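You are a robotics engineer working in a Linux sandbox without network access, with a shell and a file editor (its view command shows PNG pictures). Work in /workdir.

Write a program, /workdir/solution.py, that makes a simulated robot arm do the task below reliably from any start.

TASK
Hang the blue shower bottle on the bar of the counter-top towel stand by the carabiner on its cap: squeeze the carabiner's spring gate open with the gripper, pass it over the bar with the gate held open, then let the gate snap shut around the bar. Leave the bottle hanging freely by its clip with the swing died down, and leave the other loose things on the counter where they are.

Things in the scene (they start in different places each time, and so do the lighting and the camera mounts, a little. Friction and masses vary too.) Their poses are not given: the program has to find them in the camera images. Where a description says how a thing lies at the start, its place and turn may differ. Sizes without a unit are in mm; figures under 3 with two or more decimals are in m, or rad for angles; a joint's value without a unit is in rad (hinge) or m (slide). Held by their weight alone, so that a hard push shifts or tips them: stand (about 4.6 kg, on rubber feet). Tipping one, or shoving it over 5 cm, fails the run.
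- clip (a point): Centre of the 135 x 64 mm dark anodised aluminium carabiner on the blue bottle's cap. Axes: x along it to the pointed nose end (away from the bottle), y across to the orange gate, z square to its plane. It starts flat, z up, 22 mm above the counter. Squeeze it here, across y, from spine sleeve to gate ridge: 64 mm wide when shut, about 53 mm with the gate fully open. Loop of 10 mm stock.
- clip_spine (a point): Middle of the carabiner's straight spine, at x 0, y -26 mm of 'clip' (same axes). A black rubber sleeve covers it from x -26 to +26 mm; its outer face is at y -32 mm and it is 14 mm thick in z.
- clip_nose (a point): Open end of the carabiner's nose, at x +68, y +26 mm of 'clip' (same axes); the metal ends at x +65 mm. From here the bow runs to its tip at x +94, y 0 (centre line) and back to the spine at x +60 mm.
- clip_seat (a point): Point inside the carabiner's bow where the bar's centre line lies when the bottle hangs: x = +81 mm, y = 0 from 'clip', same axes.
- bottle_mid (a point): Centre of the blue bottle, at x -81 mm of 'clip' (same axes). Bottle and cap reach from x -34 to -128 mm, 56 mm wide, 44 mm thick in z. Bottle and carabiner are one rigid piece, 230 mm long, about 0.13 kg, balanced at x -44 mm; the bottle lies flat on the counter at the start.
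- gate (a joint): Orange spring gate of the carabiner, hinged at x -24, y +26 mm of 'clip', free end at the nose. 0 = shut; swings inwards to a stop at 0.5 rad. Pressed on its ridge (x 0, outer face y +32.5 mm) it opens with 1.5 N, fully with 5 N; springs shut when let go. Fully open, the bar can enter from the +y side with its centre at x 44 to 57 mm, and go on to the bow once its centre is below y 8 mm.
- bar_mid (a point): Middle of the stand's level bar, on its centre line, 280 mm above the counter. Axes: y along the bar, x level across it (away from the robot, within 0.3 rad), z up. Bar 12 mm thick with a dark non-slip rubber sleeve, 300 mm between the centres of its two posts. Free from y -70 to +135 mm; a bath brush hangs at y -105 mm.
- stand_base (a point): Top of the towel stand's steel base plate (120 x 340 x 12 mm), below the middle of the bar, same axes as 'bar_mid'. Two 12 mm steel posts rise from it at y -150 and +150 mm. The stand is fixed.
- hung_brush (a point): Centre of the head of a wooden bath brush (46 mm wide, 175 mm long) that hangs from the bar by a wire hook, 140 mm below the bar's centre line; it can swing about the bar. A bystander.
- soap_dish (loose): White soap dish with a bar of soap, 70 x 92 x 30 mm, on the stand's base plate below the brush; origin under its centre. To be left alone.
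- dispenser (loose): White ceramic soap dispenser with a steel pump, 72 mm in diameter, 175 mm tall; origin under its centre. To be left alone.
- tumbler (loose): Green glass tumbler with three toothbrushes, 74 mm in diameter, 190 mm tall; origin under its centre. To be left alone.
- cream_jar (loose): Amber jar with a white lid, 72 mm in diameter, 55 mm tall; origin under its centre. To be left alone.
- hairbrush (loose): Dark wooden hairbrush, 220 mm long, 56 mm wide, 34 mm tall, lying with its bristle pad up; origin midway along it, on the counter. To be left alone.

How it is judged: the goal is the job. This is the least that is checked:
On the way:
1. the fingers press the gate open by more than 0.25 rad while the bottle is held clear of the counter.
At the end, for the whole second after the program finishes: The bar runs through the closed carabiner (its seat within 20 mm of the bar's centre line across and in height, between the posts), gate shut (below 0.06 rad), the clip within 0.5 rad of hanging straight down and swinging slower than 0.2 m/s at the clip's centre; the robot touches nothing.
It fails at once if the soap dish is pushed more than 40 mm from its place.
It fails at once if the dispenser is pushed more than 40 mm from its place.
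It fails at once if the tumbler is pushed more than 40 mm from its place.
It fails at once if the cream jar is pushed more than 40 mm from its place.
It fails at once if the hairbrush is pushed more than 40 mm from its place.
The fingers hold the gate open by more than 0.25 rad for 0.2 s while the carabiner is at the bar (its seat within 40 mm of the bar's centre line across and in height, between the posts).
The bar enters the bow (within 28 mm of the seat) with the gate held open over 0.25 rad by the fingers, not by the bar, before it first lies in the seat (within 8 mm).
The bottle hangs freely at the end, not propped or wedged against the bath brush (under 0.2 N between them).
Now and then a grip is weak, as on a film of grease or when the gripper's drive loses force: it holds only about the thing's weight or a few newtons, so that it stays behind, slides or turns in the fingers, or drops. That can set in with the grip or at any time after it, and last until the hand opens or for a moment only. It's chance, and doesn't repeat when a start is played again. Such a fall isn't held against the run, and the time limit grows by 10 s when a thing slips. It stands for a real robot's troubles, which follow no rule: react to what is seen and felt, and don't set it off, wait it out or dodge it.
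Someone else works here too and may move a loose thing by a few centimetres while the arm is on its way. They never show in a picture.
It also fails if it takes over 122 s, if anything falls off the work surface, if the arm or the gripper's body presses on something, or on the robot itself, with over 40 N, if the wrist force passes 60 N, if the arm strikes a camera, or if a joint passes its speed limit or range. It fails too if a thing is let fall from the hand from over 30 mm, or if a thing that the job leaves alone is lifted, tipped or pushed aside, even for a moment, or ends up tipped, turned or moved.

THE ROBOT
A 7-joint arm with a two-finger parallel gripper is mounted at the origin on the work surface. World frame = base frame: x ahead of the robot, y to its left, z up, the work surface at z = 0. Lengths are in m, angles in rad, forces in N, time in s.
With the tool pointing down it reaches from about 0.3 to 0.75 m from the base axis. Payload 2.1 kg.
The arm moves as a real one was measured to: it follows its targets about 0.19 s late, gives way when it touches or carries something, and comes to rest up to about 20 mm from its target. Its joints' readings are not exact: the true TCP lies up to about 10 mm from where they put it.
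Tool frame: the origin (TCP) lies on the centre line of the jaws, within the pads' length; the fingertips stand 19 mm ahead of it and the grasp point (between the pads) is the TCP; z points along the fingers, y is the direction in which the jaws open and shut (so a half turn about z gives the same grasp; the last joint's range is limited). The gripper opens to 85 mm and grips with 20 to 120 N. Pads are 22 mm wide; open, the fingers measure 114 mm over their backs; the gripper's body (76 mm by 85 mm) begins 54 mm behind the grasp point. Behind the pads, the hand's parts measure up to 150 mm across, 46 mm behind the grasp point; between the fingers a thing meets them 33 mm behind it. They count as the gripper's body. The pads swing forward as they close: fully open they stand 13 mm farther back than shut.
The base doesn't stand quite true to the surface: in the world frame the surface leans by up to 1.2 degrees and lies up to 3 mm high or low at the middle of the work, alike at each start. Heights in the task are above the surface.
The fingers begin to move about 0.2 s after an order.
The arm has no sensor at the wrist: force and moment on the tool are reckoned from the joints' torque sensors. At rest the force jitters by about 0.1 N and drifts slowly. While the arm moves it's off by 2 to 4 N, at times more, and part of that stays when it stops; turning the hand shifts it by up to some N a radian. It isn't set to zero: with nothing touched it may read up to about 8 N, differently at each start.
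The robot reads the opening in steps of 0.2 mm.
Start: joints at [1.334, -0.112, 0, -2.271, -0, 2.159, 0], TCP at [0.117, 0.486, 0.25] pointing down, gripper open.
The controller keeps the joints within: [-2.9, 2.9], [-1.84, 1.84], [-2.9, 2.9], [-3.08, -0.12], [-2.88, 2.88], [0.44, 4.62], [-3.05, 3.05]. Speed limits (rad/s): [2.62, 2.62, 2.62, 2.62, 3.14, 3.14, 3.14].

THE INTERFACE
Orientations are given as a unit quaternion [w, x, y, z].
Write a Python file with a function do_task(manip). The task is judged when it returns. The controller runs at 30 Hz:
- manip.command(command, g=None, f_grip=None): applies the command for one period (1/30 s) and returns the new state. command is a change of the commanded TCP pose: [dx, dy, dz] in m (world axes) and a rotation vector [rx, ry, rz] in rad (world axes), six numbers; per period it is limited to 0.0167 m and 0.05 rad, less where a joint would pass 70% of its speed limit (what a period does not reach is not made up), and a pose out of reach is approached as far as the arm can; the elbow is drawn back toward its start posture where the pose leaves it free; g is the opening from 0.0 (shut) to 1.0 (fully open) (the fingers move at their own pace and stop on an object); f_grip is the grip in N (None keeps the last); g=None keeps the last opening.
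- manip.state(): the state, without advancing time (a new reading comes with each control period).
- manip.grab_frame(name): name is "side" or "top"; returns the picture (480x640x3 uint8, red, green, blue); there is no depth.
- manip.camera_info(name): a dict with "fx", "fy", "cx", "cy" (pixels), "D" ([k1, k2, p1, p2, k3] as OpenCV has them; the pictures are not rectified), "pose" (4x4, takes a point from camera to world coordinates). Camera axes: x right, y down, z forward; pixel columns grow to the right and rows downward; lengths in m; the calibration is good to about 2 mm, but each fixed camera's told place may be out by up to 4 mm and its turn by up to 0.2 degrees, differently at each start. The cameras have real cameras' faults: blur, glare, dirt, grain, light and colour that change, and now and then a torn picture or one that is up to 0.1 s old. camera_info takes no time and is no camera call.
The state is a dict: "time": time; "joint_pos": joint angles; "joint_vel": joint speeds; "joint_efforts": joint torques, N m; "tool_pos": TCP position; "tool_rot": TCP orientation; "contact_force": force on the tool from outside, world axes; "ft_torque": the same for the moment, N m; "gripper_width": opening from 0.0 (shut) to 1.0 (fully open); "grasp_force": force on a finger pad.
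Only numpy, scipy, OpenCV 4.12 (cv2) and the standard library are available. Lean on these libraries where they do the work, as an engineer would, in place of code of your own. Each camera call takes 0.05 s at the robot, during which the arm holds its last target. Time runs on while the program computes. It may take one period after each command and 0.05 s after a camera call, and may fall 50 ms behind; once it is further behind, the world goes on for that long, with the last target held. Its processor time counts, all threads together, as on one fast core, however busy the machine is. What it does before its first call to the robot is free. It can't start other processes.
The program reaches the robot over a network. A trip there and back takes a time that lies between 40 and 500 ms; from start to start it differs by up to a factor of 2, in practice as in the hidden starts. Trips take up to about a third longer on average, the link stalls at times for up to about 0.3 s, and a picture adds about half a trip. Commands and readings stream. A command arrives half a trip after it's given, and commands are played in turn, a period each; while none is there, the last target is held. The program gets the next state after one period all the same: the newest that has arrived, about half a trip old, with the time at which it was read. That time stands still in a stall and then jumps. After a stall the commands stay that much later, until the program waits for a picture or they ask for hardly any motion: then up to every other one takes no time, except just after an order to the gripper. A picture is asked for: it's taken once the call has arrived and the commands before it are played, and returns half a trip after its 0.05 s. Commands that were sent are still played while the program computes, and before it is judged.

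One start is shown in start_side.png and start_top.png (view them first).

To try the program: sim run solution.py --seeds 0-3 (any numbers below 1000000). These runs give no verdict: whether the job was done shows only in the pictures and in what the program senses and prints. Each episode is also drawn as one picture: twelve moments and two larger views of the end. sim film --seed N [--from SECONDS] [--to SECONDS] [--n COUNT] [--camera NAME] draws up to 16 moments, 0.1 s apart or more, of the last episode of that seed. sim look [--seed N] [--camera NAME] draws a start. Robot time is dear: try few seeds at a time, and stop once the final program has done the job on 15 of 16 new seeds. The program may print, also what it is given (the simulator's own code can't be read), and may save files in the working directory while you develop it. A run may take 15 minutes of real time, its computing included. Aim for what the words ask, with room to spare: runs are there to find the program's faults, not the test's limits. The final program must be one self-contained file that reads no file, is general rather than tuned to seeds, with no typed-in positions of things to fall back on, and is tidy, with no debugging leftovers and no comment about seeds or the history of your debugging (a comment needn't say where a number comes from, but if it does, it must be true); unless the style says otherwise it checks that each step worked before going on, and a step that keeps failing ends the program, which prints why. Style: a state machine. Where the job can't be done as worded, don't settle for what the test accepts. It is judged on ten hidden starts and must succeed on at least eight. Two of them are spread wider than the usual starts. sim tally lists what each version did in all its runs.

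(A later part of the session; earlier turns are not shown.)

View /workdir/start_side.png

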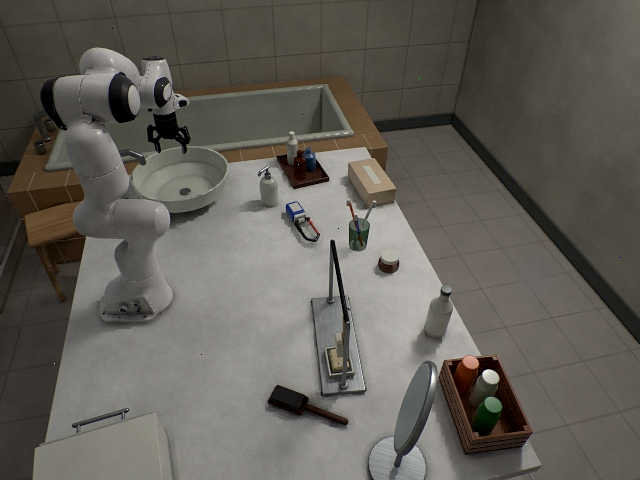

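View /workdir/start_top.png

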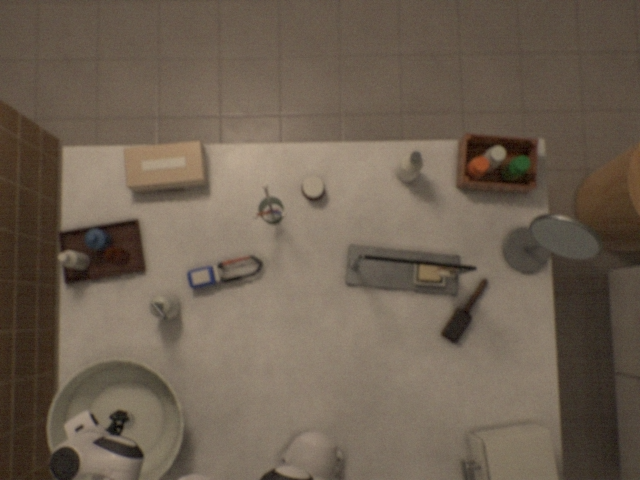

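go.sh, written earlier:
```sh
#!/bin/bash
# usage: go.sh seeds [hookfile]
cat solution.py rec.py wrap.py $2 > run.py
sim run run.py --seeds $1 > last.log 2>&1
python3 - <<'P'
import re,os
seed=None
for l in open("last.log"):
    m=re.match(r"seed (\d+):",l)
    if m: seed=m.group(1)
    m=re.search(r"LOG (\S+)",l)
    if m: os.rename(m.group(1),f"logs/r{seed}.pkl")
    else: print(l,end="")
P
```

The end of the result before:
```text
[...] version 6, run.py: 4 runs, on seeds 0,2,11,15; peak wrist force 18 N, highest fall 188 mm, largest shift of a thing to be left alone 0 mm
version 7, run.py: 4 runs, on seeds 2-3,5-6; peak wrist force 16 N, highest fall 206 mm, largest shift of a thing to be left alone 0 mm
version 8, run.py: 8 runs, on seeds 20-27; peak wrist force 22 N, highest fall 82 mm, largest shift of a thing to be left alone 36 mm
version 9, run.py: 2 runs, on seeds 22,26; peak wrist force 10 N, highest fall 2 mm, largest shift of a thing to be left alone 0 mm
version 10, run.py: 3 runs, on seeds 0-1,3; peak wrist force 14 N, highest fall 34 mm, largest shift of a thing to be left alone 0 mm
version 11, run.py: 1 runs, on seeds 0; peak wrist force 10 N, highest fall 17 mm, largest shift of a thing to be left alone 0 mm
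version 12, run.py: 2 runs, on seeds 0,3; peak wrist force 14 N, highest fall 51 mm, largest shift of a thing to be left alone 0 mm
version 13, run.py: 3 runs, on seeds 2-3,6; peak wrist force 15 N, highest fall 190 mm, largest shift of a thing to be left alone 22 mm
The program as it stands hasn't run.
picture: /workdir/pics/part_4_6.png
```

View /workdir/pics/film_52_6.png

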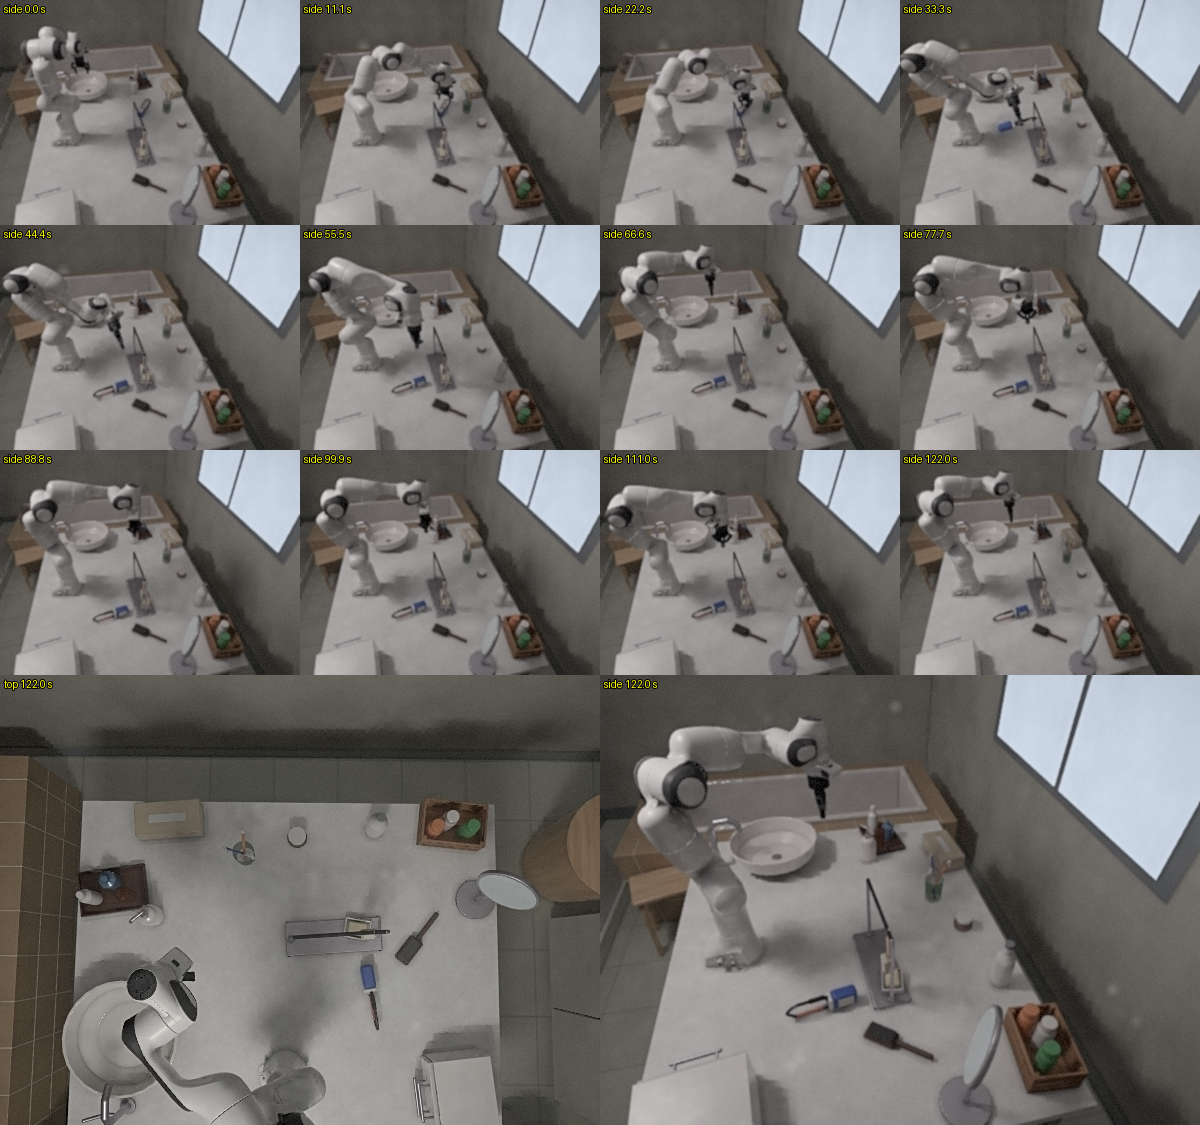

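```bash
cd /workdir && export OMP_NUM_THREADS=1 OPENBLAS_NUM_THREADS=1 && python3 - <<'E'
s=open("solution.py").read()
def rep(a,b,n=1):
    global s
    assert s.count(a)==n,(a,s.count(a)); s=s.replace(a,b)
a=s.index("def plan_tipping"); b=s.index("# ---------------------------------------------------------------- moving")
s=s[:a]+'''def plan_fetching(clip, place, obstacles):
    """How to take the bottle by its body and lay it on the place where it first lay.

    A bottle on its narrow side is rolled past its balance, so that it falls flat when let go.
    Returns the room, the grip, the tool's pose at letting go, and the clip's pose afterwards.
    """
    quarters = round(np.arctan2(clip[2, 1], clip[2, 2]) / (np.pi / 2))
    roll, on_side = quarters * np.pi / 2, quarters % 2
    over_body = motion([0, 0, 0, -roll, 0, 0]) @ pose(pos=(-.075, 0, .014 + .004 * on_side))
    end_for_end = pose(pos=(-.03, 0, 0)) @ HALF_TURN
    options, tools = [], []
    for lean, tilt, half, way, rolling in itertools.product(
            (0,) if on_side else (0, -.3, .3), (0, -.35, .35, -.7, .7), (np.eye(4), HALF_TURN),
            (np.eye(4), end_for_end), (-1, 1) if on_side else (0,)):
        grip = inv(over_body @ pose(turn([lean, 0, 0]) @ turn([0, tilt, 0])) @ FACE_DOWN @ half)
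        release = place @ way @ motion([0, 0, .005 + .013 * on_side, roll + .85 * rolling, 0, 0]) @ inv(grip)
        lying = place @ way @ motion([0, 0, 0, roll + np.pi / 2 * rolling, 0, 0])
        options.append((.1 * lying[2, 2] - .2 * abs(tilt) - abs(lean), grip, release, lying))
        tools += [backed_off(tool, d) for tool in (clip @ inv(grip), release) for d in (0, .08)]
    rooms = obstacles.room_at(tools, OPEN)[0].reshape(-1, 4).min(1)
    best = np.argmax(rooms.clip(max=.8) + [option[0] for option in options])
    return rooms[best], *options[best][1:]


'''+s[b:]
a=s.index("    def tip_over"); b=s.index("    def park")
s=s[:a]+'''    def fetch(self):
        """Takes the bottle by its body when its clip cannot be taken as it lies."""
        arm = self.arm
        room, self.grip, *self.errand = plan_fetching(self.clip, self.first_place, self.obstacles)
        if room < 0:
            raise Trouble("there is no room to take the bottle by its body")
        goal = self.clip @ inv(self.grip)
        self.travel(backed_off(goal, .08))
        arm.zero_force()
        arm.glide([backed_off(goal, .05), goal], .04, check=self.check_force)
        arm.settle(.004, .6, self.check_force)
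        arm.move_fingers(0.0, FIRM_GRIP)
        if not BODY_HELD[0] < arm.width < BODY_HELD[1]:
            raise Trouble("the fingers missed the bottle's body")
        return self.bring_back

    def bring_back(self):
        arm, (release, lying) = self.arm, self.errand

        def check():
            if self.hand_empty():
                raise Trouble("the bottle has slipped out of the fingers", self.park)
            self.check_force(22)

        self.travel(raised(release, .05), [self.grip], check)
        arm.zero_force()
        arm.glide([release], .04, check=lambda: arm.push[2] > arm.CONTACT)
        arm.catch_up()
        arm.move_fingers((arm.width + .016) / OPEN)
        arm.glide([backed_off(arm.goal, .08)], .08, trim=False)
        arm.step(arm.goal, opening=1.0)
        self.clip = lying
        return self.approach

'''+s[b:]
rep('''        self.travel(raised(link_frames(HOME)[0, TOOL], .08))
        self.arm.step(self.arm.goal, opening=1.0)
''','''        if self.arm.width < OPEN - .005:
            self.arm.move_fingers(1.0)
        self.travel(raised(link_frames(HOME)[0, TOOL], .08))
''')
rep('''        self.clip = clip
        return self.approach if abs(clip[2, 2]) > .7 else self.tip_over
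''','''        self.clip = clip
        if abs(clip[2, 2]) < .7:
            raise Trouble("the bottle lies on its narrow side", self.fetch)
        return self.approach
''')
rep('''raise Trouble("there is no room to take the bottle and hang it")''','''raise Trouble("there is no room to take the clip and hang it", self.fetch)''')
rep('''self.feel_counter: self.rise, self.tip_over: self.park,''','''self.feel_counter: self.rise,
                    self.fetch: self.park, self.bring_back: self.bring_back,''')
rep("GATE_HELD_OPEN = (.045, .0565)\n","GATE_HELD_OPEN, BODY_HELD = (.045, .0565), (.036, .064)\n")
rep('''        self.tilt = self.turned = None ''','''        self.first_place = None             # the same at the start
        self.tilt = self.turned = None ''')
rep('''        self.hanging = None
''','''        self.hanging = None
        self.errand = None                  # where a fetched bottle is let go, and how it then lies
''')
rep('''        bottle = placed(self.clip, bottle_parts())
        self.obstacles''','''        self.first_place, bottle = self.clip, placed(self.clip, bottle_parts())
        self.obstacles''')
open("solution.py","w").write(s)
w=open("wrap.py").read()
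w=w.replace("survey lift approach","survey fetch bring_back lift approach").replace('''    if "HOOK" in''','''    spy("plan_fetching",lambda r:f"room {r[0]:.2f} up {r[3][2,2]:.1f} tool z {(j.clip@inv(r[1]))[:3,2]*100} -> {r[2][:3,2]*100}")
    if "HOOK" in''')
open("wrap.py","w").write(w)
E
cat > t_fetch.py <<'E'
from show import *
for seed in (2,3,5,6,11):
    L=load(seed); N=L["notes"][:-1]; s0=N[0][5]; s=[n for n in N if n[0]=="search"][-1][5]
    O=Obstacles(s0["stand"],[]); O.spheres=s0["spheres"]; t=time.process_time()
    r,g,rel,ly=plan_fetching(s["clip"],s0["clip"],O); t=time.process_time()-t
    low=min(apply(inv(COUNTER)@rel,p)[:,2].min()-rr for _,p,rr in hand_parts(.062 if abs(s["clip"][2,2])<.7 else .07))
    print(seed,s["clip"][:3,3],s["clip"][:3,0],"up",s["clip"][2,2].round(2),f"room {r:.2f} cpu {t:.2f}",(s["clip"]@inv(g))[:3,2],rel[:3,2],"then up",ly[2,2].round(1),"low",round(low*1e3),plan_grasp(ly,s0["stand"],O))
E
python3 t_fetch.py
```

```text
2 [0.17  0.166 0.025] [-0.984  0.18   0.006] up 1.0 room 1.41 cpu 0.03 [-0.346  0.049 -0.937] [-0.218  0.266 -0.939] then up 1.0 low 27 (0.9346808195114136, 0, False)
3 [0.165 0.047 0.029] [-0.998  0.052  0.024] up -1.0 room 0.91 cpu 0.03 [-0.366 -0.009 -0.931] [-0.036  0.333 -0.942] then up -1.0 low 27 (0.9250450730323792, 0, False)
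5 [0.215 0.011 0.037] [-0.989 -0.144  0.044] up -0.01 room 0.31 cpu 0.02 [-0.379 -0.065 -0.923] [-0.418  0.664 -0.62 ] then up -1.0 low 12 (0.9250454902648926, 0, False)
6 [ 0.231 -0.272  0.041] [-0.966 -0.25   0.06 ] up 0.01 room 0.47 cpu 0.02 [-0.055 -0.024 -0.998] [ 0.627 -0.405 -0.666] then up -1.0 low 14 (0.8859851956367493, 0, True)
11 [ 0.551 -0.112  0.022] [ 0.236 -0.972  0.006] up -1.0 room 1.83 cpu 0.03 [-0.016 -0.01  -1.   ] [-0.016 -0.01  -1.   ] then up -1.0 low 30 (-0.17808806896209717, -0.4, False)
```

```bash
cd /workdir && export OMP_NUM_THREADS=1 OPENBLAS_NUM_THREADS=1 && sed -i 's/(-.075, 0, .014 + .004 \* on_side)/(-.075, 0, .008 + .006 * on_side)/; s/(0, -.35, .35, -.7, .7)/(0, -.3, .3, -.6, .6)/; s/roll + .85 \* rolling/roll + .75 * rolling/' solution.py && python3 t_fetch.py && ./go.sh 2,3,6 hook.py | grep -v "survey\|straddle\|feel\|fit_held"
```

```text
2 [0.17  0.166 0.025] [-0.984  0.18   0.006] up 1.0 room 0.85 cpu 0.03 [-0.299  0.04  -0.953] [ 0.161 -0.248 -0.955] then up 1.0 low 21 (0.9346808195114136, 0, False)
3 [0.165 0.047 0.029] [-0.998  0.052  0.024] up -1.0 room 0.64 cpu 0.03 [-0.319 -0.012 -0.948] [-0.033  0.285 -0.958] then up -1.0 low 21 (0.9250450730323792, 0, False)
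5 [0.215 0.011 0.037] [-0.989 -0.144  0.044] up -0.01 room 0.65 cpu 0.02 [-0.332 -0.059 -0.941] [-0.399  0.594 -0.699] then up -1.0 low 12 (0.9250454902648926, 0, False)
6 [ 0.231 -0.272  0.041] [-0.966 -0.25   0.06 ] up 0.01 room 0.61 cpu 0.02 [-0.055 -0.024 -0.998] [ 0.566 -0.369 -0.737] then up 1.0 low 14 (0.7681811880434082, 0, False)
11 [ 0.551 -0.112  0.022] [ 0.236 -0.972  0.006] up -1.0 room 1.76 cpu 0.03 [-0.016 -0.01  -1.   ] [-0.016 -0.01  -1.   ] then up -1.0 low 24 (-0.17808806896209717, -0.4, False)
seed 2: ran (90.08 s, 7.21 s of it while the program computed)
  peaks (forces smoothed over 0.04 s; joint_speed as a share of its limit): {'wrist_N': 13.34, 'joint_speed': 0.32}; upsets: ['bottle was moved 19 mm at 6.8 s']
            fit_lying seen 0.86 at [ 622.2 -149.7   21.5] up 1.00
            plan_grasp room 0.93 (0, False) stand [566.3 199.8] -0.14
      7.5 approach  w 85.1 err 6 shift [0. 0. 0.] F 2.9
            fit_lying seen 0.81 at [ 639.1 -157.5   21.3] up 1.00
      8.7 sight     w 85.1 err 10 shift [ 2.8  4.8 -0. ] F 1.1 tilt 0 lag 16
     20.0 grasp     w 49.4 err 2 shift [ 3.7  7.4 -3.3] F 8.0
     23.0 lift      w 49.4 err 1 shift [ 3.7  7.4 -3.3] F 2.6
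     27.8 carry     w 49.4 err 8 shift [ 3.7  7.4 -3.3] F 3.7 (1, -0.02, 0.65, 0.3, 0, False)
     29.1 aim       w 49.4 err 7 shift [-0.6  5.4 -5.5] F 3.1
       HOOK loosen ('line_up', 2.0, 85, 0.6) 31.8833
       HOOK restore
     32.7 line_up   w 58.9 err 4 shift [-0.6  5.4 -5.5] F 2.7
    32.7 s, line_up: the fingers are 59 mm apart, not holding the gate open
     36.5 back_out  w 0.0 err 5 shift [-0.6  5.4 -5.5] F 2.3
    The bottle has slipped out of the fingers.
     38.3 check_hold w 85.1 err 3 shift [-0.6  5.4 -5.5] F 1.8
            fit_lying seen 0.84 at [200.2 170.1  24.7] up 1.00
     39.7 search    w 85.1 err 3 shift [-0.6  5.4 -5.5] F 1.6
            plan_grasp room 0.47 (0.3, False) stand [566.3 199.8] -0.14
     47.3 approach  w 85.1 err 12 shift [-0.6  5.4 -5.5] F 3.9
            fit_lying seen 0.83 at [199.8 170.   24.6] up 1.00
     48.7 sight     w 85.1 err 10 shift [ 2.1 10.3 -3.3] F 2.6 tilt 0.3 lag 16
     54.2 grasp     w 48.9 err 3 shift [ 2.1 10.3 -3.3] F 4.6
     57.3 lift      w 48.9 err 12 shift [ 2.1 10.3 -3.3] F 8.3
     64.3 carry     w 48.9 err 9 shift [ 2.1 10.3 -3.3] F 2.3 (1, -0.02, 0.65, 0.45, 0, False)
     65.5 aim       w 48.9 err 9 shift [-1.3  2.8 -3.9] F 1.3
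     69.3 line_up   w 48.9 err 2 shift [-1.3  2.8 -3.9] F 3.0
     73.4 thread    w 48.9 err 8 shift [-1.3  2.8 -3.9] F 3.6 bar [60.1  4.7]
     74.7 confirm   w 48.9 err 4 shift [-0.5  1.9 -4.5] F 1.7 bar [63.8  0.2]
     81.3 lower     w 48.9 err 7 shift [-0.5  1.9 -4.5] F 2.3 bar [69.5  5.2]
     85.1 release   w 85.1 err 3 shift [-0.5  1.9 -4.5] F 2.4
    The bottle hangs still on the bar.
     88.4 watch     w 85.1 err 3 shift [-0.5  1.9 -4.5] F 1.6
seed 3: stopped at 77.84 s: the arm or the gripper's body pressed on something with over 40 N (gripper body on bottle_c12) (77.84 s, 4.63 s of it while the program computed)
  peaks (forces smoothed over 0.04 s; joint_speed as a share of its limit): {'wrist_N': 13.81, 'joint_speed': 0.32}; upsets: ['bottle was moved 25 mm at 7.0 s']
            fit_lying seen 0.79 at [457.2 188.2  20.8] up 1.00
            plan_grasp room 1.09 (0, False) stand [ 556.1 -155. ] 0.15
      8.0 approach  w 85.1 err 6 shift [0. 0. 0.] F 3.4
            fit_lying seen 0.59 at [445.1 210.5  20.8] up 1.00
      9.8 sight     w 85.1 err 6 shift [-4.4 -4.4 -0. ] F 1.8 tilt 0 lag 21
     21.0 grasp     w 49.8 err 3 shift [-4.  -0.9 -3.2] F 12.8
     24.6 lift      w 49.8 err 2 shift [-4.  -0.9 -3.2] F 2.8
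       HOOK loosen ('carry', 2.2, 85, 0.6) 27.4583
       HOOK restore
     28.2 carry     w 59.1 err 131 shift [-4.  -0.9 -3.2] F 2.9 (1, -0.02, 0.65, 0.15, 0, False)
    28.2 s, carry: the fingers are 59 mm apart, not holding the gate open
     29.0 check_hold w 51.3 err 3 shift [-4.  -0.9 -3.2]
     29.1 carry     w 34.6 err 5 shift [-4.  -0.9 -3.2] F 1.4 (1, -0.02, 0.65, 0.15, 0, False)
    29.1 s, carry: the fingers are 35 mm apart, not holding the gate open
    The bottle has slipped out of the fingers.
     31.6 check_hold w 85.1 err 4 shift [-4.  -0.9 -3.2] F 1.7
            fit_lying seen 0.16 at [627.8 565.5  21.4] up 0.06
     33.5 search    w 85.1 err 4 shift [-4.  -0.9 -3.2] F 1.3
    33.5 s, search: the bottle is not seen lying on the counter
     39.9 park      w 85.1 err 7 shift [-4.  -0.9 -3.2] F 2.7
            fit_lying seen 0.82 at [177.5  35.9  38.9] up 0.02
     41.7 search    w 85.1 err 9 shift [-4.  -0.9 -3.2] F 2.8
    41.7 s, search: the bottle lies on its narrow side
            plan_fetching room 0.58 up 1.0 tool z [-32.9   6.8 -94.2] -> [ 65.7 -26.3 -70.7]
     52.4 fetch     w 42.9 err 2 shift [-4.  -0.9 -3.2] F 7.5
     62.9 bring_back w 58.9 err 56 shift [-4.  -0.9 -3.2] F 12.1
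            plan_grasp room 1.09 (0, False) stand [ 556.1 -155. ] 0.15
     69.5 approach  w 85.1 err 5 shift [-4.  -0.9 -3.2] F 3.0
            fit_lying seen 0.40 at [468.5 163.9  20.8] up 1.00
     71.2 sight     w 85.1 err 5 shift [-4.5 -0.9 -3.2] F 1.5 tilt 0 lag 21
     77.6 grasp     w 44.9 err 1 shift [-4.5 -0.9 -3.2] F 1.7
seed 6: ran (118.69 s, 7.53 s of it while the program computed)
  peaks (forces smoothed over 0.04 s; joint_speed as a share of its limit): {'wrist_N': 15.12, 'joint_speed': 0.38}
            fit_lying seen 0.87 at [582.  230.9  18.4] up 1.00
            plan_grasp room 0.77 (0, False) stand [ 463.2 -169. ] 0.07
      7.6 approach  w 85.1 err 6 shift [0. 0. 0.] F 3.7
            fit_lying seen 0.79 at [582.4 231.7  18.4] up 1.00
      9.4 sight     w 85.1 err 8 shift [-6.5 -3.2 -0. ] F 2.7 tilt 0 lag 22
     21.6 grasp     w 49.9 err 2 shift [-5.5  1.5 -4.2] F 13.3
     25.4 lift      w 49.9 err 2 shift [-5.5  1.5 -4.2] F 4.8
     30.5 carry     w 49.9 err 8 shift [-5.5  1.5 -4.2] F 5.0 (1, -0.02, 0.5, 0.3, 0, False)
     32.2 aim       w 49.9 err 6 shift [-3.7 -0.8 -1.1] F 4.3
       HOOK loosen ('line_up', 1.0, 85, 0.6) 33.9
       HOOK restore
     34.7 line_up   w 57.0 err 37 shift [-3.7 -0.8 -1.1] F 1.9
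    34.7 s, line_up: the fingers are 57 mm apart, not holding the gate open
     38.8 back_out  w 0.0 err 5 shift [-3.7 -0.8 -1.1] F 2.6
    The bottle has slipped out of the fingers.
     40.5 check_hold w 85.1 err 3 shift [-3.7 -0.8 -1.1] F 1.6
            fit_lying seen 0.77 at [ 261.7 -373.2   42.1] up 0.01
     42.5 search    w 85.1 err 3 shift [-3.7 -0.8 -1.1] F 1.6
    42.5 s, search: the bottle lies on its narrow side
            plan_fetching room 0.61 up 1.0 tool z [ -5.9  -4.9 -99.7] -> [ 56.6 -36.9 -73.7]
     52.9 fetch     w 43.0 err 2 shift [-3.7 -0.8 -1.1] F 5.3
     64.4 bring_back w 59.1 err 65 shift [-3.7 -0.8 -1.1] F 8.6
            plan_grasp room 0.77 (0, False) stand [ 463.2 -169. ] 0.07
     71.8 approach  w 85.1 err 3 shift [-3.7 -0.8 -1.1] F 4.7
            fit_lying seen 0.74 at [540.  214.3  19.2] up 1.00
     73.7 sight     w 85.1 err 5 shift [-5.7  1.6 -4.2] F 3.2 tilt 0 lag 21
     80.7 grasp     w 49.1 err 3 shift [-5.7  1.6 -4.2] F 4.2
     84.4 lift      w 49.1 err 14 shift [-5.7  1.6 -4.2] F 6.7
     90.7 carry     w 49.1 err 8 shift [-5.7  1.6 -4.2] F 2.7 (1, -0.02, 0.5, 0.3, 0, False)
     92.5 aim       w 49.1 err 6 shift [-3.7  0.2 -1.4] F 1.6
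     96.9 line_up   w 49.1 err 2 shift [-3.7  0.2 -1.4] F 2.6
    101.2 thread    w 49.1 err 6 shift [-3.7  0.2 -1.4] F 3.8 bar [60.7 -5. ]
    103.1 confirm   w 49.1 err 2 shift [-4.8 -0.6 -0.9] F 2.1 bar [64.7 -1.7]
    109.9 lower     w 49.1 err 2 shift [-4.8 -0.6 -0.9] F 2.9 bar [76.9  0.7]
    114.0 release   w 85.1 err 7 shift [-4.8 -0.6 -0.9] F 2.6
    The bottle hangs on the bar, but was not seen to come to rest.
    116.9 watch     w 85.1 err 6 shift [-4.8 -0.6 -0.9] F 1.2
seed 2 drawn, picture: /workdir/pics/film_55_2.png
seed 3 drawn, picture: /workdir/pics/film_55_3.png
seed 6 drawn, picture: /workdir/pics/film_55_6.png
3 run
```

```bash
cd /workdir && export OMP_NUM_THREADS=1 OPENBLAS_NUM_THREADS=1 && python3 show.py 3,6 sight && sim film --seed 3 --from 58 --to 66 --n 12 --camera side
```

View /workdir/pics/z.png

```text
picture: /workdir/pics/part_5_3.png
```

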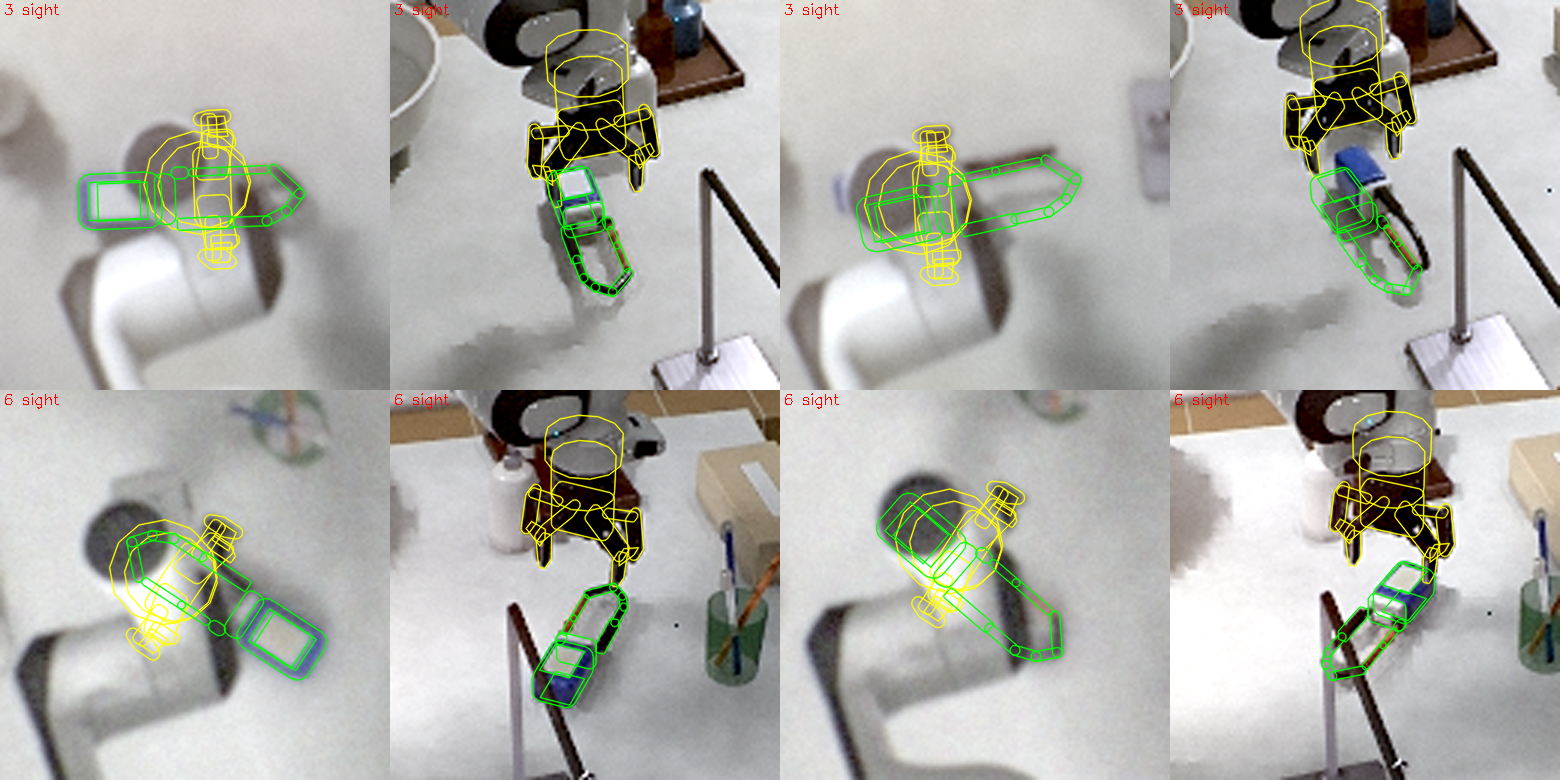

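```bash
cd /workdir && sim film --seed 3 --from 59.5 --to 63.5 --n 12 --camera side && python3 - <<'E'
import cv2,glob,os,numpy as np
f=max(glob.glob("pics/part_*_3.png"),key=os.path.getmtime); im=cv2.imread(f); print(f,im.shape)
h,w=im.shape[0]//3,im.shape[1]//4
t=[cv2.resize(im[r*h+int(h*.2):r*h+int(h*.62),c*w+int(w*.28):c*w+int(w*.62)],(390,360),interpolation=cv2.INTER_CUBIC) for r in range(3) for c in range(4)]
cv2.imwrite("pics/z.png",np.vstack([np.hstack(t[i:i+4]) for i in (0,4,8)]))
E
export OMP_NUM_THREADS=1; python3 - <<'E'
from show import *
L=load(3);G=L["notes"][-1][1]; n=[n for n in L["notes"] if n[0]=="bring_back"][0]
for k in range(n[2]-150,n[2]+20,6):
    st=L["log"][k][2]; T=inv(COUNTER)@pose(pos=G[k][2])@tp(st); print(f"{st['time']:.1f}",T[:3,3]*1e3,(inv(COUNTER)@G[k][0])[2,3].round(3),st["contact_force"]-G[k][4],round(st["gripper_width"]*85,1))
E
```

View /workdir/pics/z.png

```text
picture: /workdir/pics/part_6_3.png
pics/part_6_3.png (675, 1200, 3)
57.9 [433.899 254.793  92.137] 0.1 [-0.116  1.156 -0.237] 42.9
58.1 [436.242 257.55   91.921] 0.099 [-1.275 -0.297  0.449] 42.9
58.3 [436.846 257.925  92.303] 0.092 [-1.278  0.253  0.33 ] 42.9
58.5 [437.348 257.397  92.263] 0.084 [-1.141  0.488 -0.08 ] 42.9
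58.7 [438.258 257.71   92.863] 0.076 [-2.129  0.157 -0.943] 42.9
58.9 [439.604 259.748  94.354] 0.068 [-1.511  0.939 -0.509] 42.9
59.1 [439.379 260.347  90.676] 0.06 [0.264 0.96  0.069] 42.9
59.4 [439.49  260.393  83.325] 0.053 [-0.54   0.394 -0.008] 42.9
59.5 [439.692 260.378  76.111] 0.05 [ 0.057 -0.241  1.745] 42.9
59.7 [439.975 260.313  68.376] 0.05 [-0.455  1.513  1.089] 42.9
59.9 [440.744 260.427  61.419] 0.05 [-0.65   0.159  1.387] 42.9
60.1 [441.716 260.881  55.025] 0.05 [-0.197  0.769  0.86 ] 42.9
60.3 [442.9   261.562  52.839] 0.05 [-0.428  0.769 -0.474] 42.9
60.5 [443.783 261.776  53.465] 0.05 [-0.989  0.263 -0.28 ] 42.9
60.7 [444.181 261.572  53.795] 0.05 [-0.726  0.531 -0.447] 42.9
60.9 [444.547 261.297  54.138] 0.05 [-0.747  0.449  0.218] 42.9
61.1 [444.934 261.231  54.474] 0.05 [-1.171  0.28   1.988] 52.3
61.3 [446.46  261.889  55.753] 0.05 [-0.568  0.536  1.101] 58.9
61.5 [446.905 262.102  56.135] 0.05 [-0.451  0.534  0.93 ] 58.9
61.7 [447.03  262.174  56.229] 0.052 [-0.155  0.452  1.059] 58.9
61.9 [447.2   262.192  56.317] 0.061 [-0.151  0.745  0.94 ] 58.9
62.1 [447.305 262.232  56.382] 0.073 [-0.458  0.272  0.8  ] 58.9
62.3 [447.345 262.308  56.429] 0.084 [-0.313  0.384  0.721] 58.9
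62.5 [445.966 264.703  56.55 ] 0.095 [-0.801  0.47   1.379] 58.9
62.7 [440.448 273.607  60.213] 0.105 [-0.189 -0.11   0.583] 58.9
63.1 [422.852 286.284  78.297] 0.106 [-1.295 -0.027  0.292] 58.9
63.3 [411.136 290.591  91.548] 0.115 [-0.341  0.186  0.499] 58.9
63.5 [402.993 293.784 100.651] 0.147 [-0.746  0.944 -0.347] 58.9
63.6 [400.132 293.477 103.337] 0.199 [-0.689  0.514  0.662] 62.3
```

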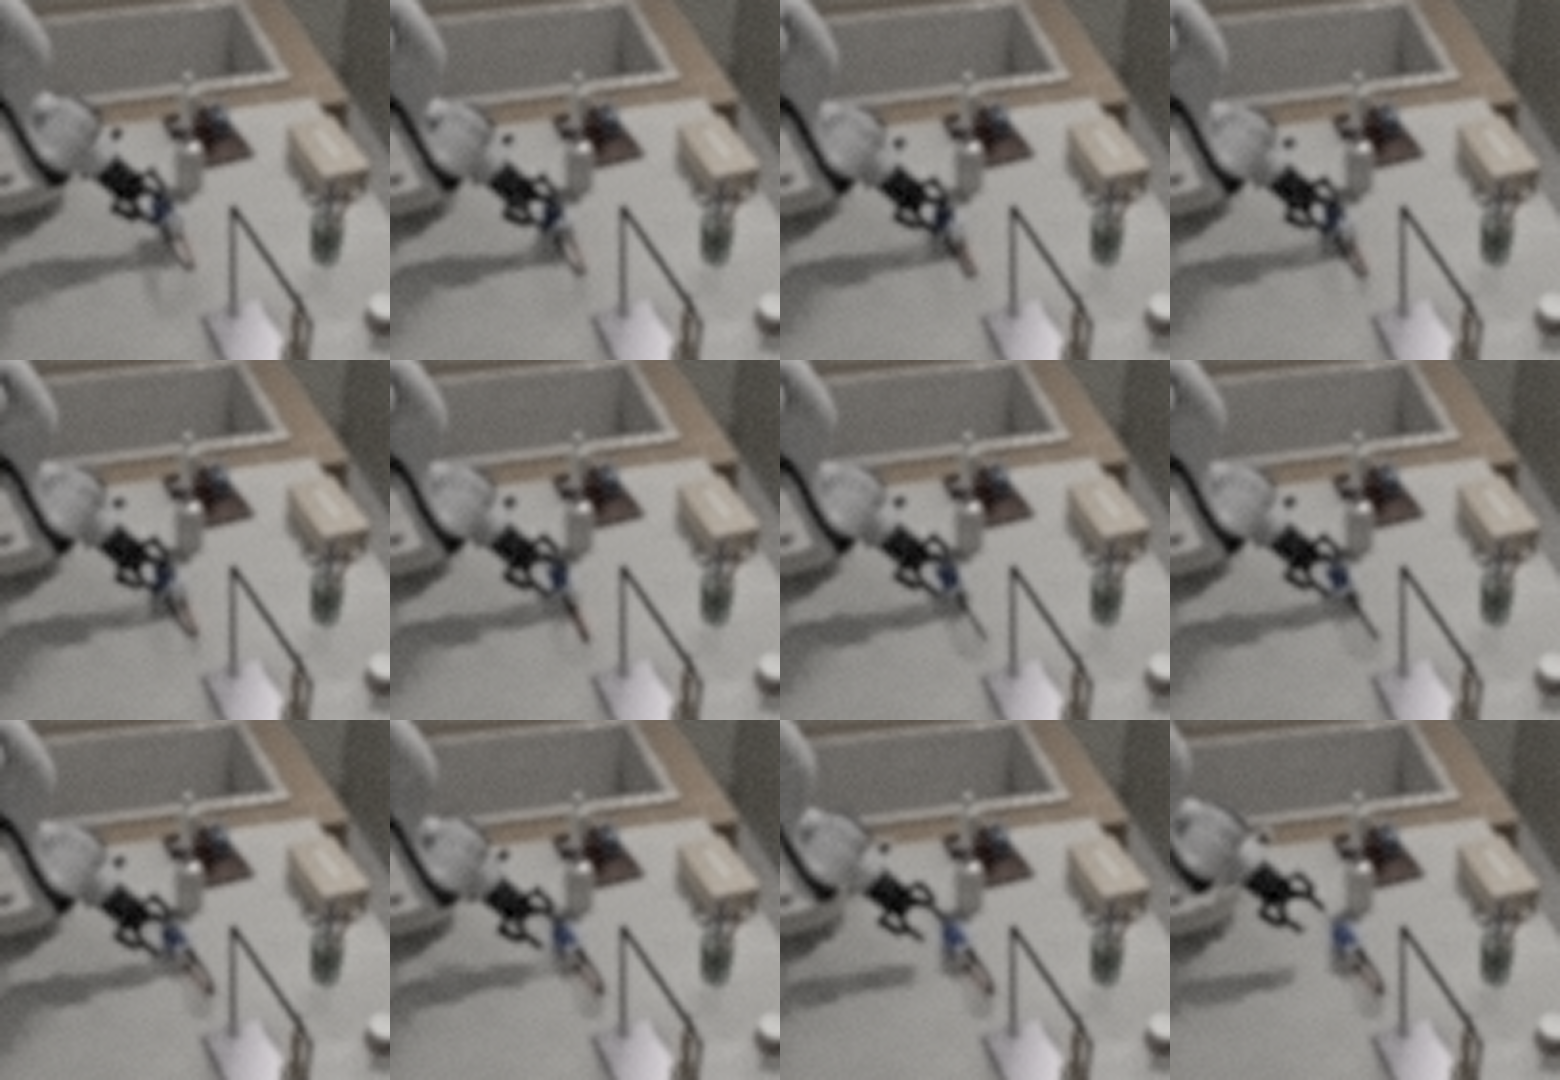

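```bash
cd /workdir && export OMP_NUM_THREADS=1 OPENBLAS_NUM_THREADS=1 && python3 - <<'E'
from show import *
for seed,t in ((2,6.8),(3,7.0),(20,5.8)):
    L=load(seed); B=L["notes"][0][5]["clip"]; st=min((l[2] for l in L["log"]),key=lambda s:abs(s["time"]-t))
    print(seed,st["tool_pos"]-B[:3,3],norm(st["tool_pos"]-B[:3,3]),norm(st["tool_pos"]-apply(B,[(-.044,0,0)])[0]))
E
grep -h "upsets" /tmp/bash_jobs.*/*/stdout | sed 's/.*upsets/upsets/' | sort | uniq -c | sort -rn | head -30
python3 - <<'E'
s=open("/workdir/solution.py").read()
def rep(a,b,n=1):
    global s
    assert s.count(a)==n,(a,s.count(a)); s=s.replace(a,b)
rep("roll + .75 * rolling","roll + .82 * rolling")
rep('''        self.travel(raised(release, .05), [self.grip], check)
        arm.zero_force()
        arm.glide([release], .04, check=lambda: arm.push[2] > arm.CONTACT)
        arm.catch_up()
''','''        self.travel(raised(release, .03), [self.grip], check)
        arm.zero_force()
        arm.glide([raised(release, -.04)], .025, trim=False, check=lambda: arm.push[2] > arm.CONTACT)
''')
rep('''        if seen < .4:
            raise Trouble("the bottle is no longer where it lay")''','''        moved = norm(pose_error(clip, self.clip) * [1, 1, 0, 0, 0, .1]) > .008
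        if seen < (.5 if moved else .35):
            raise Trouble("the bottle is no longer where it lay")''')
open("/workdir/solution.py","w").write(s)
E
```

```text
2 [ 0.001 -0.004  0.217] 0.2167567916682866 0.22188276879467803
3 [-0.002  0.003  0.3  ] 0.29980169042196925 0.30301023458364373
20 [-0.016  0.01   0.294] 0.2947496466739561 0.2998320703192967
```

```bash
cd /workdir && python3 mkhook.py '[((521,155),"thread",0.6,85,0.6),((556,-155),"carry",2.2,85,0.6)]' > hook.py; ./go.sh 3,15 hook.py | grep -v "survey\|straddle\|feel\|fit_held"
```

```text
seed 3: ran (117.62 s, 8.5 s of it while the program computed)
  peaks (forces smoothed over 0.04 s; joint_speed as a share of its limit): {'wrist_N': 14.69, 'joint_speed': 0.49}; upsets: ['bottle was moved 25 mm at 7.0 s']
            fit_lying seen 0.79 at [457.2 188.2  20.8] up 1.00
            plan_grasp room 1.09 (0, False) stand [ 556.1 -155. ] 0.15
      8.0 approach  w 85.1 err 6 shift [0. 0. 0.] F 3.4
            fit_lying seen 0.59 at [445.1 210.5  20.8] up 1.00
      9.8 sight     w 85.1 err 6 shift [-4.4 -4.4 -0. ] F 1.8 tilt 0 lag 21
     21.1 grasp     w 49.8 err 3 shift [-4.  -0.9 -3.2] F 11.8
     24.8 lift      w 49.6 err 2 shift [-4.  -0.9 -3.2] F 3.2
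       HOOK loosen ('carry', 2.2, 85, 0.6) 27.65
       HOOK restore
     28.4 carry     w 62.7 err 121 shift [-4.  -0.9 -3.2] F 2.7 (1, -0.02, 0.65, 0.15, 0, False)
    28.4 s, carry: the fingers are 63 mm apart, not holding the gate open
     29.2 check_hold w 52.7 err 3 shift [-4.  -0.9 -3.2]
     29.3 carry     w 38.6 err 5 shift [-4.  -0.9 -3.2] F 0.8 (1, -0.02, 0.65, 0.15, 0, False)
    29.3 s, carry: the fingers are 39 mm apart, not holding the gate open
    The bottle has slipped out of the fingers.
     31.8 check_hold w 85.1 err 4 shift [-4.  -0.9 -3.2] F 1.6
            fit_lying seen 0.17 at [627.8 565.1  20.9] up 0.08
     33.5 search    w 85.1 err 4 shift [-4.  -0.9 -3.2] F 1.6
    33.5 s, search: the bottle is not seen lying on the counter
     39.9 park      w 85.1 err 8 shift [-4.  -0.9 -3.2] F 2.8
            fit_lying seen 0.83 at [169.9  45.2  28.8] up -1.00
     41.7 search    w 85.1 err 9 shift [-4.  -0.9 -3.2] F 2.9
            plan_grasp room -0.82 (0.3, True) stand [ 556.1 -155. ] 0.15
     41.7 approach  w 85.1 err 9 shift [-4.  -0.9 -3.2]
    41.7 s, approach: there is no room to take the clip and hang it
            plan_fetching room 0.68 up -1.0 tool z [-31.4   0.1 -94.9] -> [ -3.3  28.5 -95.8]
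     52.6 fetch     w 54.8 err 3 shift [-4.  -0.9 -3.2] F 3.7
     62.3 bring_back w 70.8 err 61 shift [-4.  -0.9 -3.2] F 14.2
            plan_grasp room 0.93 (0, False) stand [ 556.1 -155. ] 0.15
     69.6 approach  w 85.1 err 4 shift [-4.  -0.9 -3.2] F 4.2
            fit_lying seen 0.66 at [449.2 219.4  20.6] up -1.00
     71.3 sight     w 85.1 err 5 shift [-4.1 -0.2 -3.2] F 2.6 tilt 0 lag 21
     77.7 grasp     w 50.6 err 2 shift [-4.1 -0.2 -3.2] F 6.2
     81.4 lift      w 50.6 err 14 shift [-4.1 -0.2 -3.2] F 5.4
     87.7 carry     w 50.6 err 15 shift [-4.1 -0.2 -3.2] F 3.2 (1, -0.02, 0.65, 0.15, 0.4, True)
     89.6 aim       w 50.6 err 9 shift [-4.6 -1.6  0.5] F 1.2
     93.6 line_up   w 50.6 err 2 shift [-4.6 -1.6  0.5] F 2.0
     97.9 thread    w 50.6 err 3 shift [-4.6 -1.6  0.5] F 2.7 bar [65.2  2.1]
     99.7 confirm   w 50.6 err 2 shift [-3.8 -0.5 -1.2] F 2.2 bar [65.9  3.8]
    107.6 lower     w 50.6 err 3 shift [-3.8 -0.5 -1.2] F 2.4 bar [73.1  2.3]
    111.7 release   w 85.1 err 8 shift [-3.8 -0.5 -1.2] F 1.7
    The bottle hangs still on the bar.
    115.8 watch     w 85.1 err 6 shift [-3.8 -0.5 -1.2] F 1.6
seed 15: ran (111.32 s, 8.44 s of it while the program computed)
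  peaks (forces smoothed over 0.04 s; joint_speed as a share of its limit): {'wrist_N': 16.02, 'joint_speed': 0.44}
            fit_lying seen 0.88 at [ 444.6 -273.6   25.6] up 1.00
            plan_grasp room 0.96 (0, False) stand [521.6 155.4] -0.17
      8.8 approach  w 85.1 err 3 shift [0. 0. 0.] F 3.2
            fit_lying seen 0.83 at [ 444.9 -273.4   25.6] up 1.00
     10.2 sight     w 85.1 err 7 shift [-3.9  7.9 -0. ] F 2.2 tilt 0 lag 15
     20.1 grasp     w 49.4 err 2 shift [-3.6  9.7 -2.6] F 10.8
     23.1 lift      w 49.4 err 1 shift [-3.6  9.7 -2.6] F 2.7
     28.7 carry     w 49.4 err 6 shift [-3.6  9.7 -2.6] F 3.3 (1, -0.02, 0.65, 0.45, 0, False)
     30.0 aim       w 49.4 err 5 shift [-7.3  5.9 -3.9] F 2.0
     34.1 line_up   w 49.4 err 1 shift [-7.3  5.9 -3.9] F 1.6
       HOOK loosen ('thread', 0.6, 85, 0.6) 34.75
       HOOK restore
     35.5 thread    w 57.7 err 20 shift [-7.3  5.9 -3.9] F 1.8 bar [43.5 47.8]
    35.5 s, thread: the fingers are 58 mm apart, not holding the gate open
     40.2 back_out  w 0.0 err 6 shift [-7.3  5.9 -3.9] F 3.2
    The bottle has slipped out of the fingers.
     41.8 check_hold w 85.1 err 5 shift [-7.3  5.9 -3.9] F 2.7
            fit_lying seen 0.88 at [107.2 118.1  29.5] up 1.00
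     43.1 search    w 85.1 err 5 shift [-7.3  5.9 -3.9] F 2.5
            plan_grasp room -2.17 (-0.4, False) stand [521.6 155.4] -0.17
     43.1 approach  w 85.1 err 5 shift [-7.3  5.9 -3.9]
    43.1 s, approach: there is no room to take the clip and hang it
            plan_fetching room 0.64 up 1.0 tool z [-59.6  19.4 -77.9] -> [ 20.2  56.8 -79.8]
     56.0 fetch     w 57.9 err 3 shift [-7.3  5.9 -3.9] F 40.9
     65.5 bring_back w 73.9 err 44 shift [-7.3  5.9 -3.9] F 16.0
            plan_grasp room 0.96 (0, False) stand [521.6 155.4] -0.17
     69.9 approach  w 85.1 err 7 shift [-7.3  5.9 -3.9] F 3.7
            fit_lying seen 0.86 at [ 467.1 -238.5   24.9] up 1.00
     71.1 sight     w 85.1 err 8 shift [-3.5 10.  -2.6] F 2.5 tilt 0 lag 15
     77.3 grasp     w 50.1 err 3 shift [-3.5 10.  -2.6] F 4.2
     80.3 lift      w 50.1 err 14 shift [-3.5 10.  -2.6] F 7.2
     85.8 carry     w 50.1 err 7 shift [-3.5 10.  -2.6] F 3.4 (1, -0.02, 0.65, 0.45, 0, False)
     87.0 aim       w 50.1 err 6 shift [-7.1  4.6 -3.3] F 2.9
     90.9 line_up   w 50.1 err 2 shift [-7.1  4.6 -3.3] F 2.7
     94.9 thread    w 50.1 err 7 shift [-7.1  4.6 -3.3] F 2.6 bar [60.1  3. ]
     96.2 confirm   w 50.1 err 2 shift [-7.   5.4 -3.2] F 2.6 bar [64.  -3.1]
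    102.6 lower     w 50.1 err 1 shift [-7.   5.4 -3.2] F 1.8 bar [76.  -2.7]
    106.4 release   w 85.1 err 2 shift [-7.   5.4 -3.2] F 2.9
    The bottle hangs still on the bar.
    109.6 watch     w 85.1 err 2 shift [-7.   5.4 -3.2] F 1.7
seed 3 drawn, picture: /workdir/pics/film_57_3.png
seed 15 drawn, picture: /workdir/pics/film_57_15.png
2 run
```

```bash
cd /workdir && export OMP_NUM_THREADS=1 OPENBLAS_NUM_THREADS=1 && python3 - <<'E'
from show import *
np.set_printoptions(precision=2)
L=load(15);G=L["notes"][-1][1]; n=[n for n in L["notes"] if n[0]=="fetch"][0]
O=Obstacles(n[5]["stand"],[]); O.spheres=n[5]["spheres"]
for k in range(n[1]+60,n[2]+40,8):
    st=L["log"][k][2]; T=inv(COUNTER)@pose(pos=G[k][2])@tp(st); q=np.array([st["joint_pos"]]); r=O.rooms(q,OPEN,())[:,0]; J=jacobian(link_frames(q))[0]
    print(f"{st['time']:.1f}",(T[:3,3]*1e3).round(),st["contact_force"],round(st["gripper_width"]*85,1),q[0],"room",r.min().round(2),r.argmin(),"sv",np.linalg.svd(J)[1][-1].round(3))
E
```

```text
47.6 [339.  54. 347.] [ 1.51 -1.48  0.23] 85.1 [ 0.62 -0.16 -0.1  -2.14 -0.49  1.29  0.13] room 5.36 0 sv 0.209
47.8 [323.  45. 345.] [ 1.11 -0.98 -0.46] 85.1 [ 0.59 -0.2  -0.12 -2.16 -0.43  1.28 -0.09] room 5.3 0 sv 0.21
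48.1 [306.  37. 344.] [ 0.7  -0.59 -0.35] 85.1 [ 0.57 -0.24 -0.15 -2.18 -0.36  1.27 -0.34] room 5.23 0 sv 0.211
48.4 [290.  32. 343.] [ 1.81 -1.12 -1.2 ] 85.1 [ 0.54 -0.28 -0.17 -2.21 -0.3   1.26 -0.57] room 5.17 0 sv 0.212
48.6 [276.  29. 342.] [ 0.53 -0.57 -0.02] 85.1 [ 0.52 -0.32 -0.2  -2.23 -0.25  1.25 -0.78] room 5.06 24 sv 0.213
48.9 [261.  29. 343.] [0.87 0.66 0.73] 85.1 [ 0.5  -0.36 -0.23 -2.25 -0.19  1.25 -1.02] room 4.54 24 sv 0.214
49.1 [248.  30. 344.] [0.97 0.13 0.18] 85.1 [ 0.48 -0.4  -0.26 -2.28 -0.13  1.24 -1.24] room 4.11 24 sv 0.214
49.4 [236.  32. 346.] [ 0.26 -0.54  0.96] 85.1 [ 0.47 -0.44 -0.29 -2.3  -0.07  1.24 -1.46] room 3.74 24 sv 0.214
49.7 [225.  36. 349.] [-0.6  -0.96  0.27] 85.1 [ 0.45 -0.49 -0.32 -2.33 -0.01  1.23 -1.69] room 3.36 24 sv 0.213
50.0 [216.  41. 352.] [-0.41 -1.26  2.3 ] 85.1 [ 0.44 -0.53 -0.35 -2.36  0.04  1.23 -1.9 ] room 3.07 24 sv 0.212
50.2 [206.  42. 339.] [-1.92 -1.72  4.67] 85.1 [ 0.42 -0.56 -0.37 -2.42  0.07  1.26 -2.06] room 2.84 24 sv 0.212
50.5 [204.  45. 284.] [-1.37 -0.69  3.52] 85.1 [ 0.39 -0.55 -0.37 -2.55  0.07  1.42 -2.16] room 2.72 24 sv 0.209
50.8 [202.  47. 211.] [-1.57 -0.88  3.26] 85.1 [ 0.37 -0.46 -0.37 -2.68  0.07  1.63 -2.23] room 2.37 0 sv 0.194
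51.0 [201.  49. 141.] [-1.44 -0.19  2.27] 85.1 [ 0.36 -0.3  -0.37 -2.76  0.11  1.85 -2.31] room 1.83 0 sv 0.177
51.3 [200.  47. 104.] [-1.64 -0.57  2.  ] 85.1 [ 0.34 -0.17 -0.36 -2.77  0.15  1.95 -2.37] room 1.75 0 sv 0.172
51.6 [199.  47.  99.] [-2.03 -0.76  2.67] 85.1 [ 0.32 -0.15 -0.33 -2.77  0.16  1.96 -2.38] room 1.75 0 sv 0.174
51.8 [200.  47.  99.] [-2.34 -0.58  2.41] 85.1 [ 0.29 -0.15 -0.31 -2.77  0.16  1.96 -2.38] room 1.75 0 sv 0.177
52.1 [201.  48.  99.] [-2.01 -0.86  2.45] 85.1 [ 0.27 -0.15 -0.28 -2.77  0.17  1.97 -2.39] room 1.75 0 sv 0.179
52.4 [203.  52.  95.] [-2.1  -0.47  2.44] 85.1 [ 0.26 -0.14 -0.26 -2.77  0.19  1.99 -2.41] room 1.75 0 sv 0.18
52.6 [200.  54.  86.] [-1.73 -0.75  2.41] 85.1 [ 0.25 -0.12 -0.24 -2.78  0.2   2.02 -2.42] room 1.69 0 sv 0.179
52.9 [194.  56.  76.] [-0.95 -0.24  2.7 ] 85.1 [ 0.24 -0.1  -0.21 -2.8   0.21  2.05 -2.43] room 1.57 0 sv 0.177
53.2 [188.  58.  68.] [-2.1   0.15  3.24] 85.1 [ 0.23 -0.08 -0.2  -2.82  0.23  2.08 -2.44] room 1.45 0 sv 0.174
53.4 [182.  60.  60.] [-1.65 -0.99  3.16] 85.1 [ 0.22 -0.07 -0.18 -2.84  0.25  2.11 -2.45] room 1.33 0 sv 0.17
53.6 [177.  62.  52.] [-0.9  -1.26  2.51] 85.1 [ 0.21 -0.05 -0.16 -2.85  0.26  2.14 -2.46] room 1.22 0 sv 0.167
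54.0 [170.  65.  43.] [-1.06 -1.47  2.39] 85.1 [ 0.21 -0.03 -0.14 -2.87  0.28  2.18 -2.47] room 0.99 18 sv 0.163
54.2 [165.  66.  36.] [-1.95 -1.69  2.92] 85.1 [ 0.2  -0.02 -0.13 -2.88  0.3   2.2  -2.48] room 0.83 18 sv 0.16
54.5 [164.  66.  35.] [-1.91 -1.49  3.62] 85.1 [ 0.2  -0.01 -0.12 -2.88  0.3   2.21 -2.48] room 0.81 18 sv 0.161
54.7 [164.  66.  35.] [-2.15 -1.28  3.64] 85.1 [ 0.19 -0.01 -0.11 -2.88  0.3   2.21 -2.48] room 0.81 18 sv 0.161
55.0 [164.  66.  35.] [-2.17 -1.52  3.52] 85.1 [ 0.18 -0.01 -0.1  -2.88  0.3   2.21 -2.48] room 0.8 18 sv 0.162
55.3 [163.  67.  34.] [-1.48 -1.33  3.01] 85.1 [ 0.17 -0.01 -0.09 -2.89  0.31  2.22 -2.48] room 0.77 18 sv 0.161
55.6 [163.  67.  33.] [-1.31 -1.15  2.71] 64.7 [ 0.17 -0.01 -0.09 -2.89  0.31  2.22 -2.48] room 0.76 18 sv 0.162
55.8 [164.  67.  34.] [-1.33 -1.86  4.77] 57.9 [ 0.16 -0.01 -0.08 -2.89  0.31  2.21 -2.48] room 0.79 18 sv 0.162
56.1 [164.  67.  34.] [-1.24 -1.74  4.99] 57.9 [ 0.16 -0.01 -0.08 -2.89  0.31  2.21 -2.48] room 0.79 18 sv 0.163
56.4 [164.  67.  34.] [-1.25 -1.73  5.1 ] 57.9 [ 0.15 -0.01 -0.07 -2.89  0.31  2.21 -2.48] room 0.79 18 sv 0.163
56.6 [164.  67.  34.] [-2.39 -0.5   4.23] 57.9 [ 0.15 -0.01 -0.07 -2.89  0.31  2.21 -2.48] room 0.79 18 sv 0.163
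56.9 [179.  64.  46.] [-3.56 -1.58 -1.54] 57.9 [ 0.12 -0.03 -0.07 -2.85  0.29  2.16 -2.48] room 1.08 18 sv 0.174
57.1 [214.  55.  95.] [-1.45 -1.25 -0.3 ] 57.9 [ 0.08 -0.1  -0.08 -2.73  0.23  1.97 -2.47] room 2.0 0 sv 0.199
```

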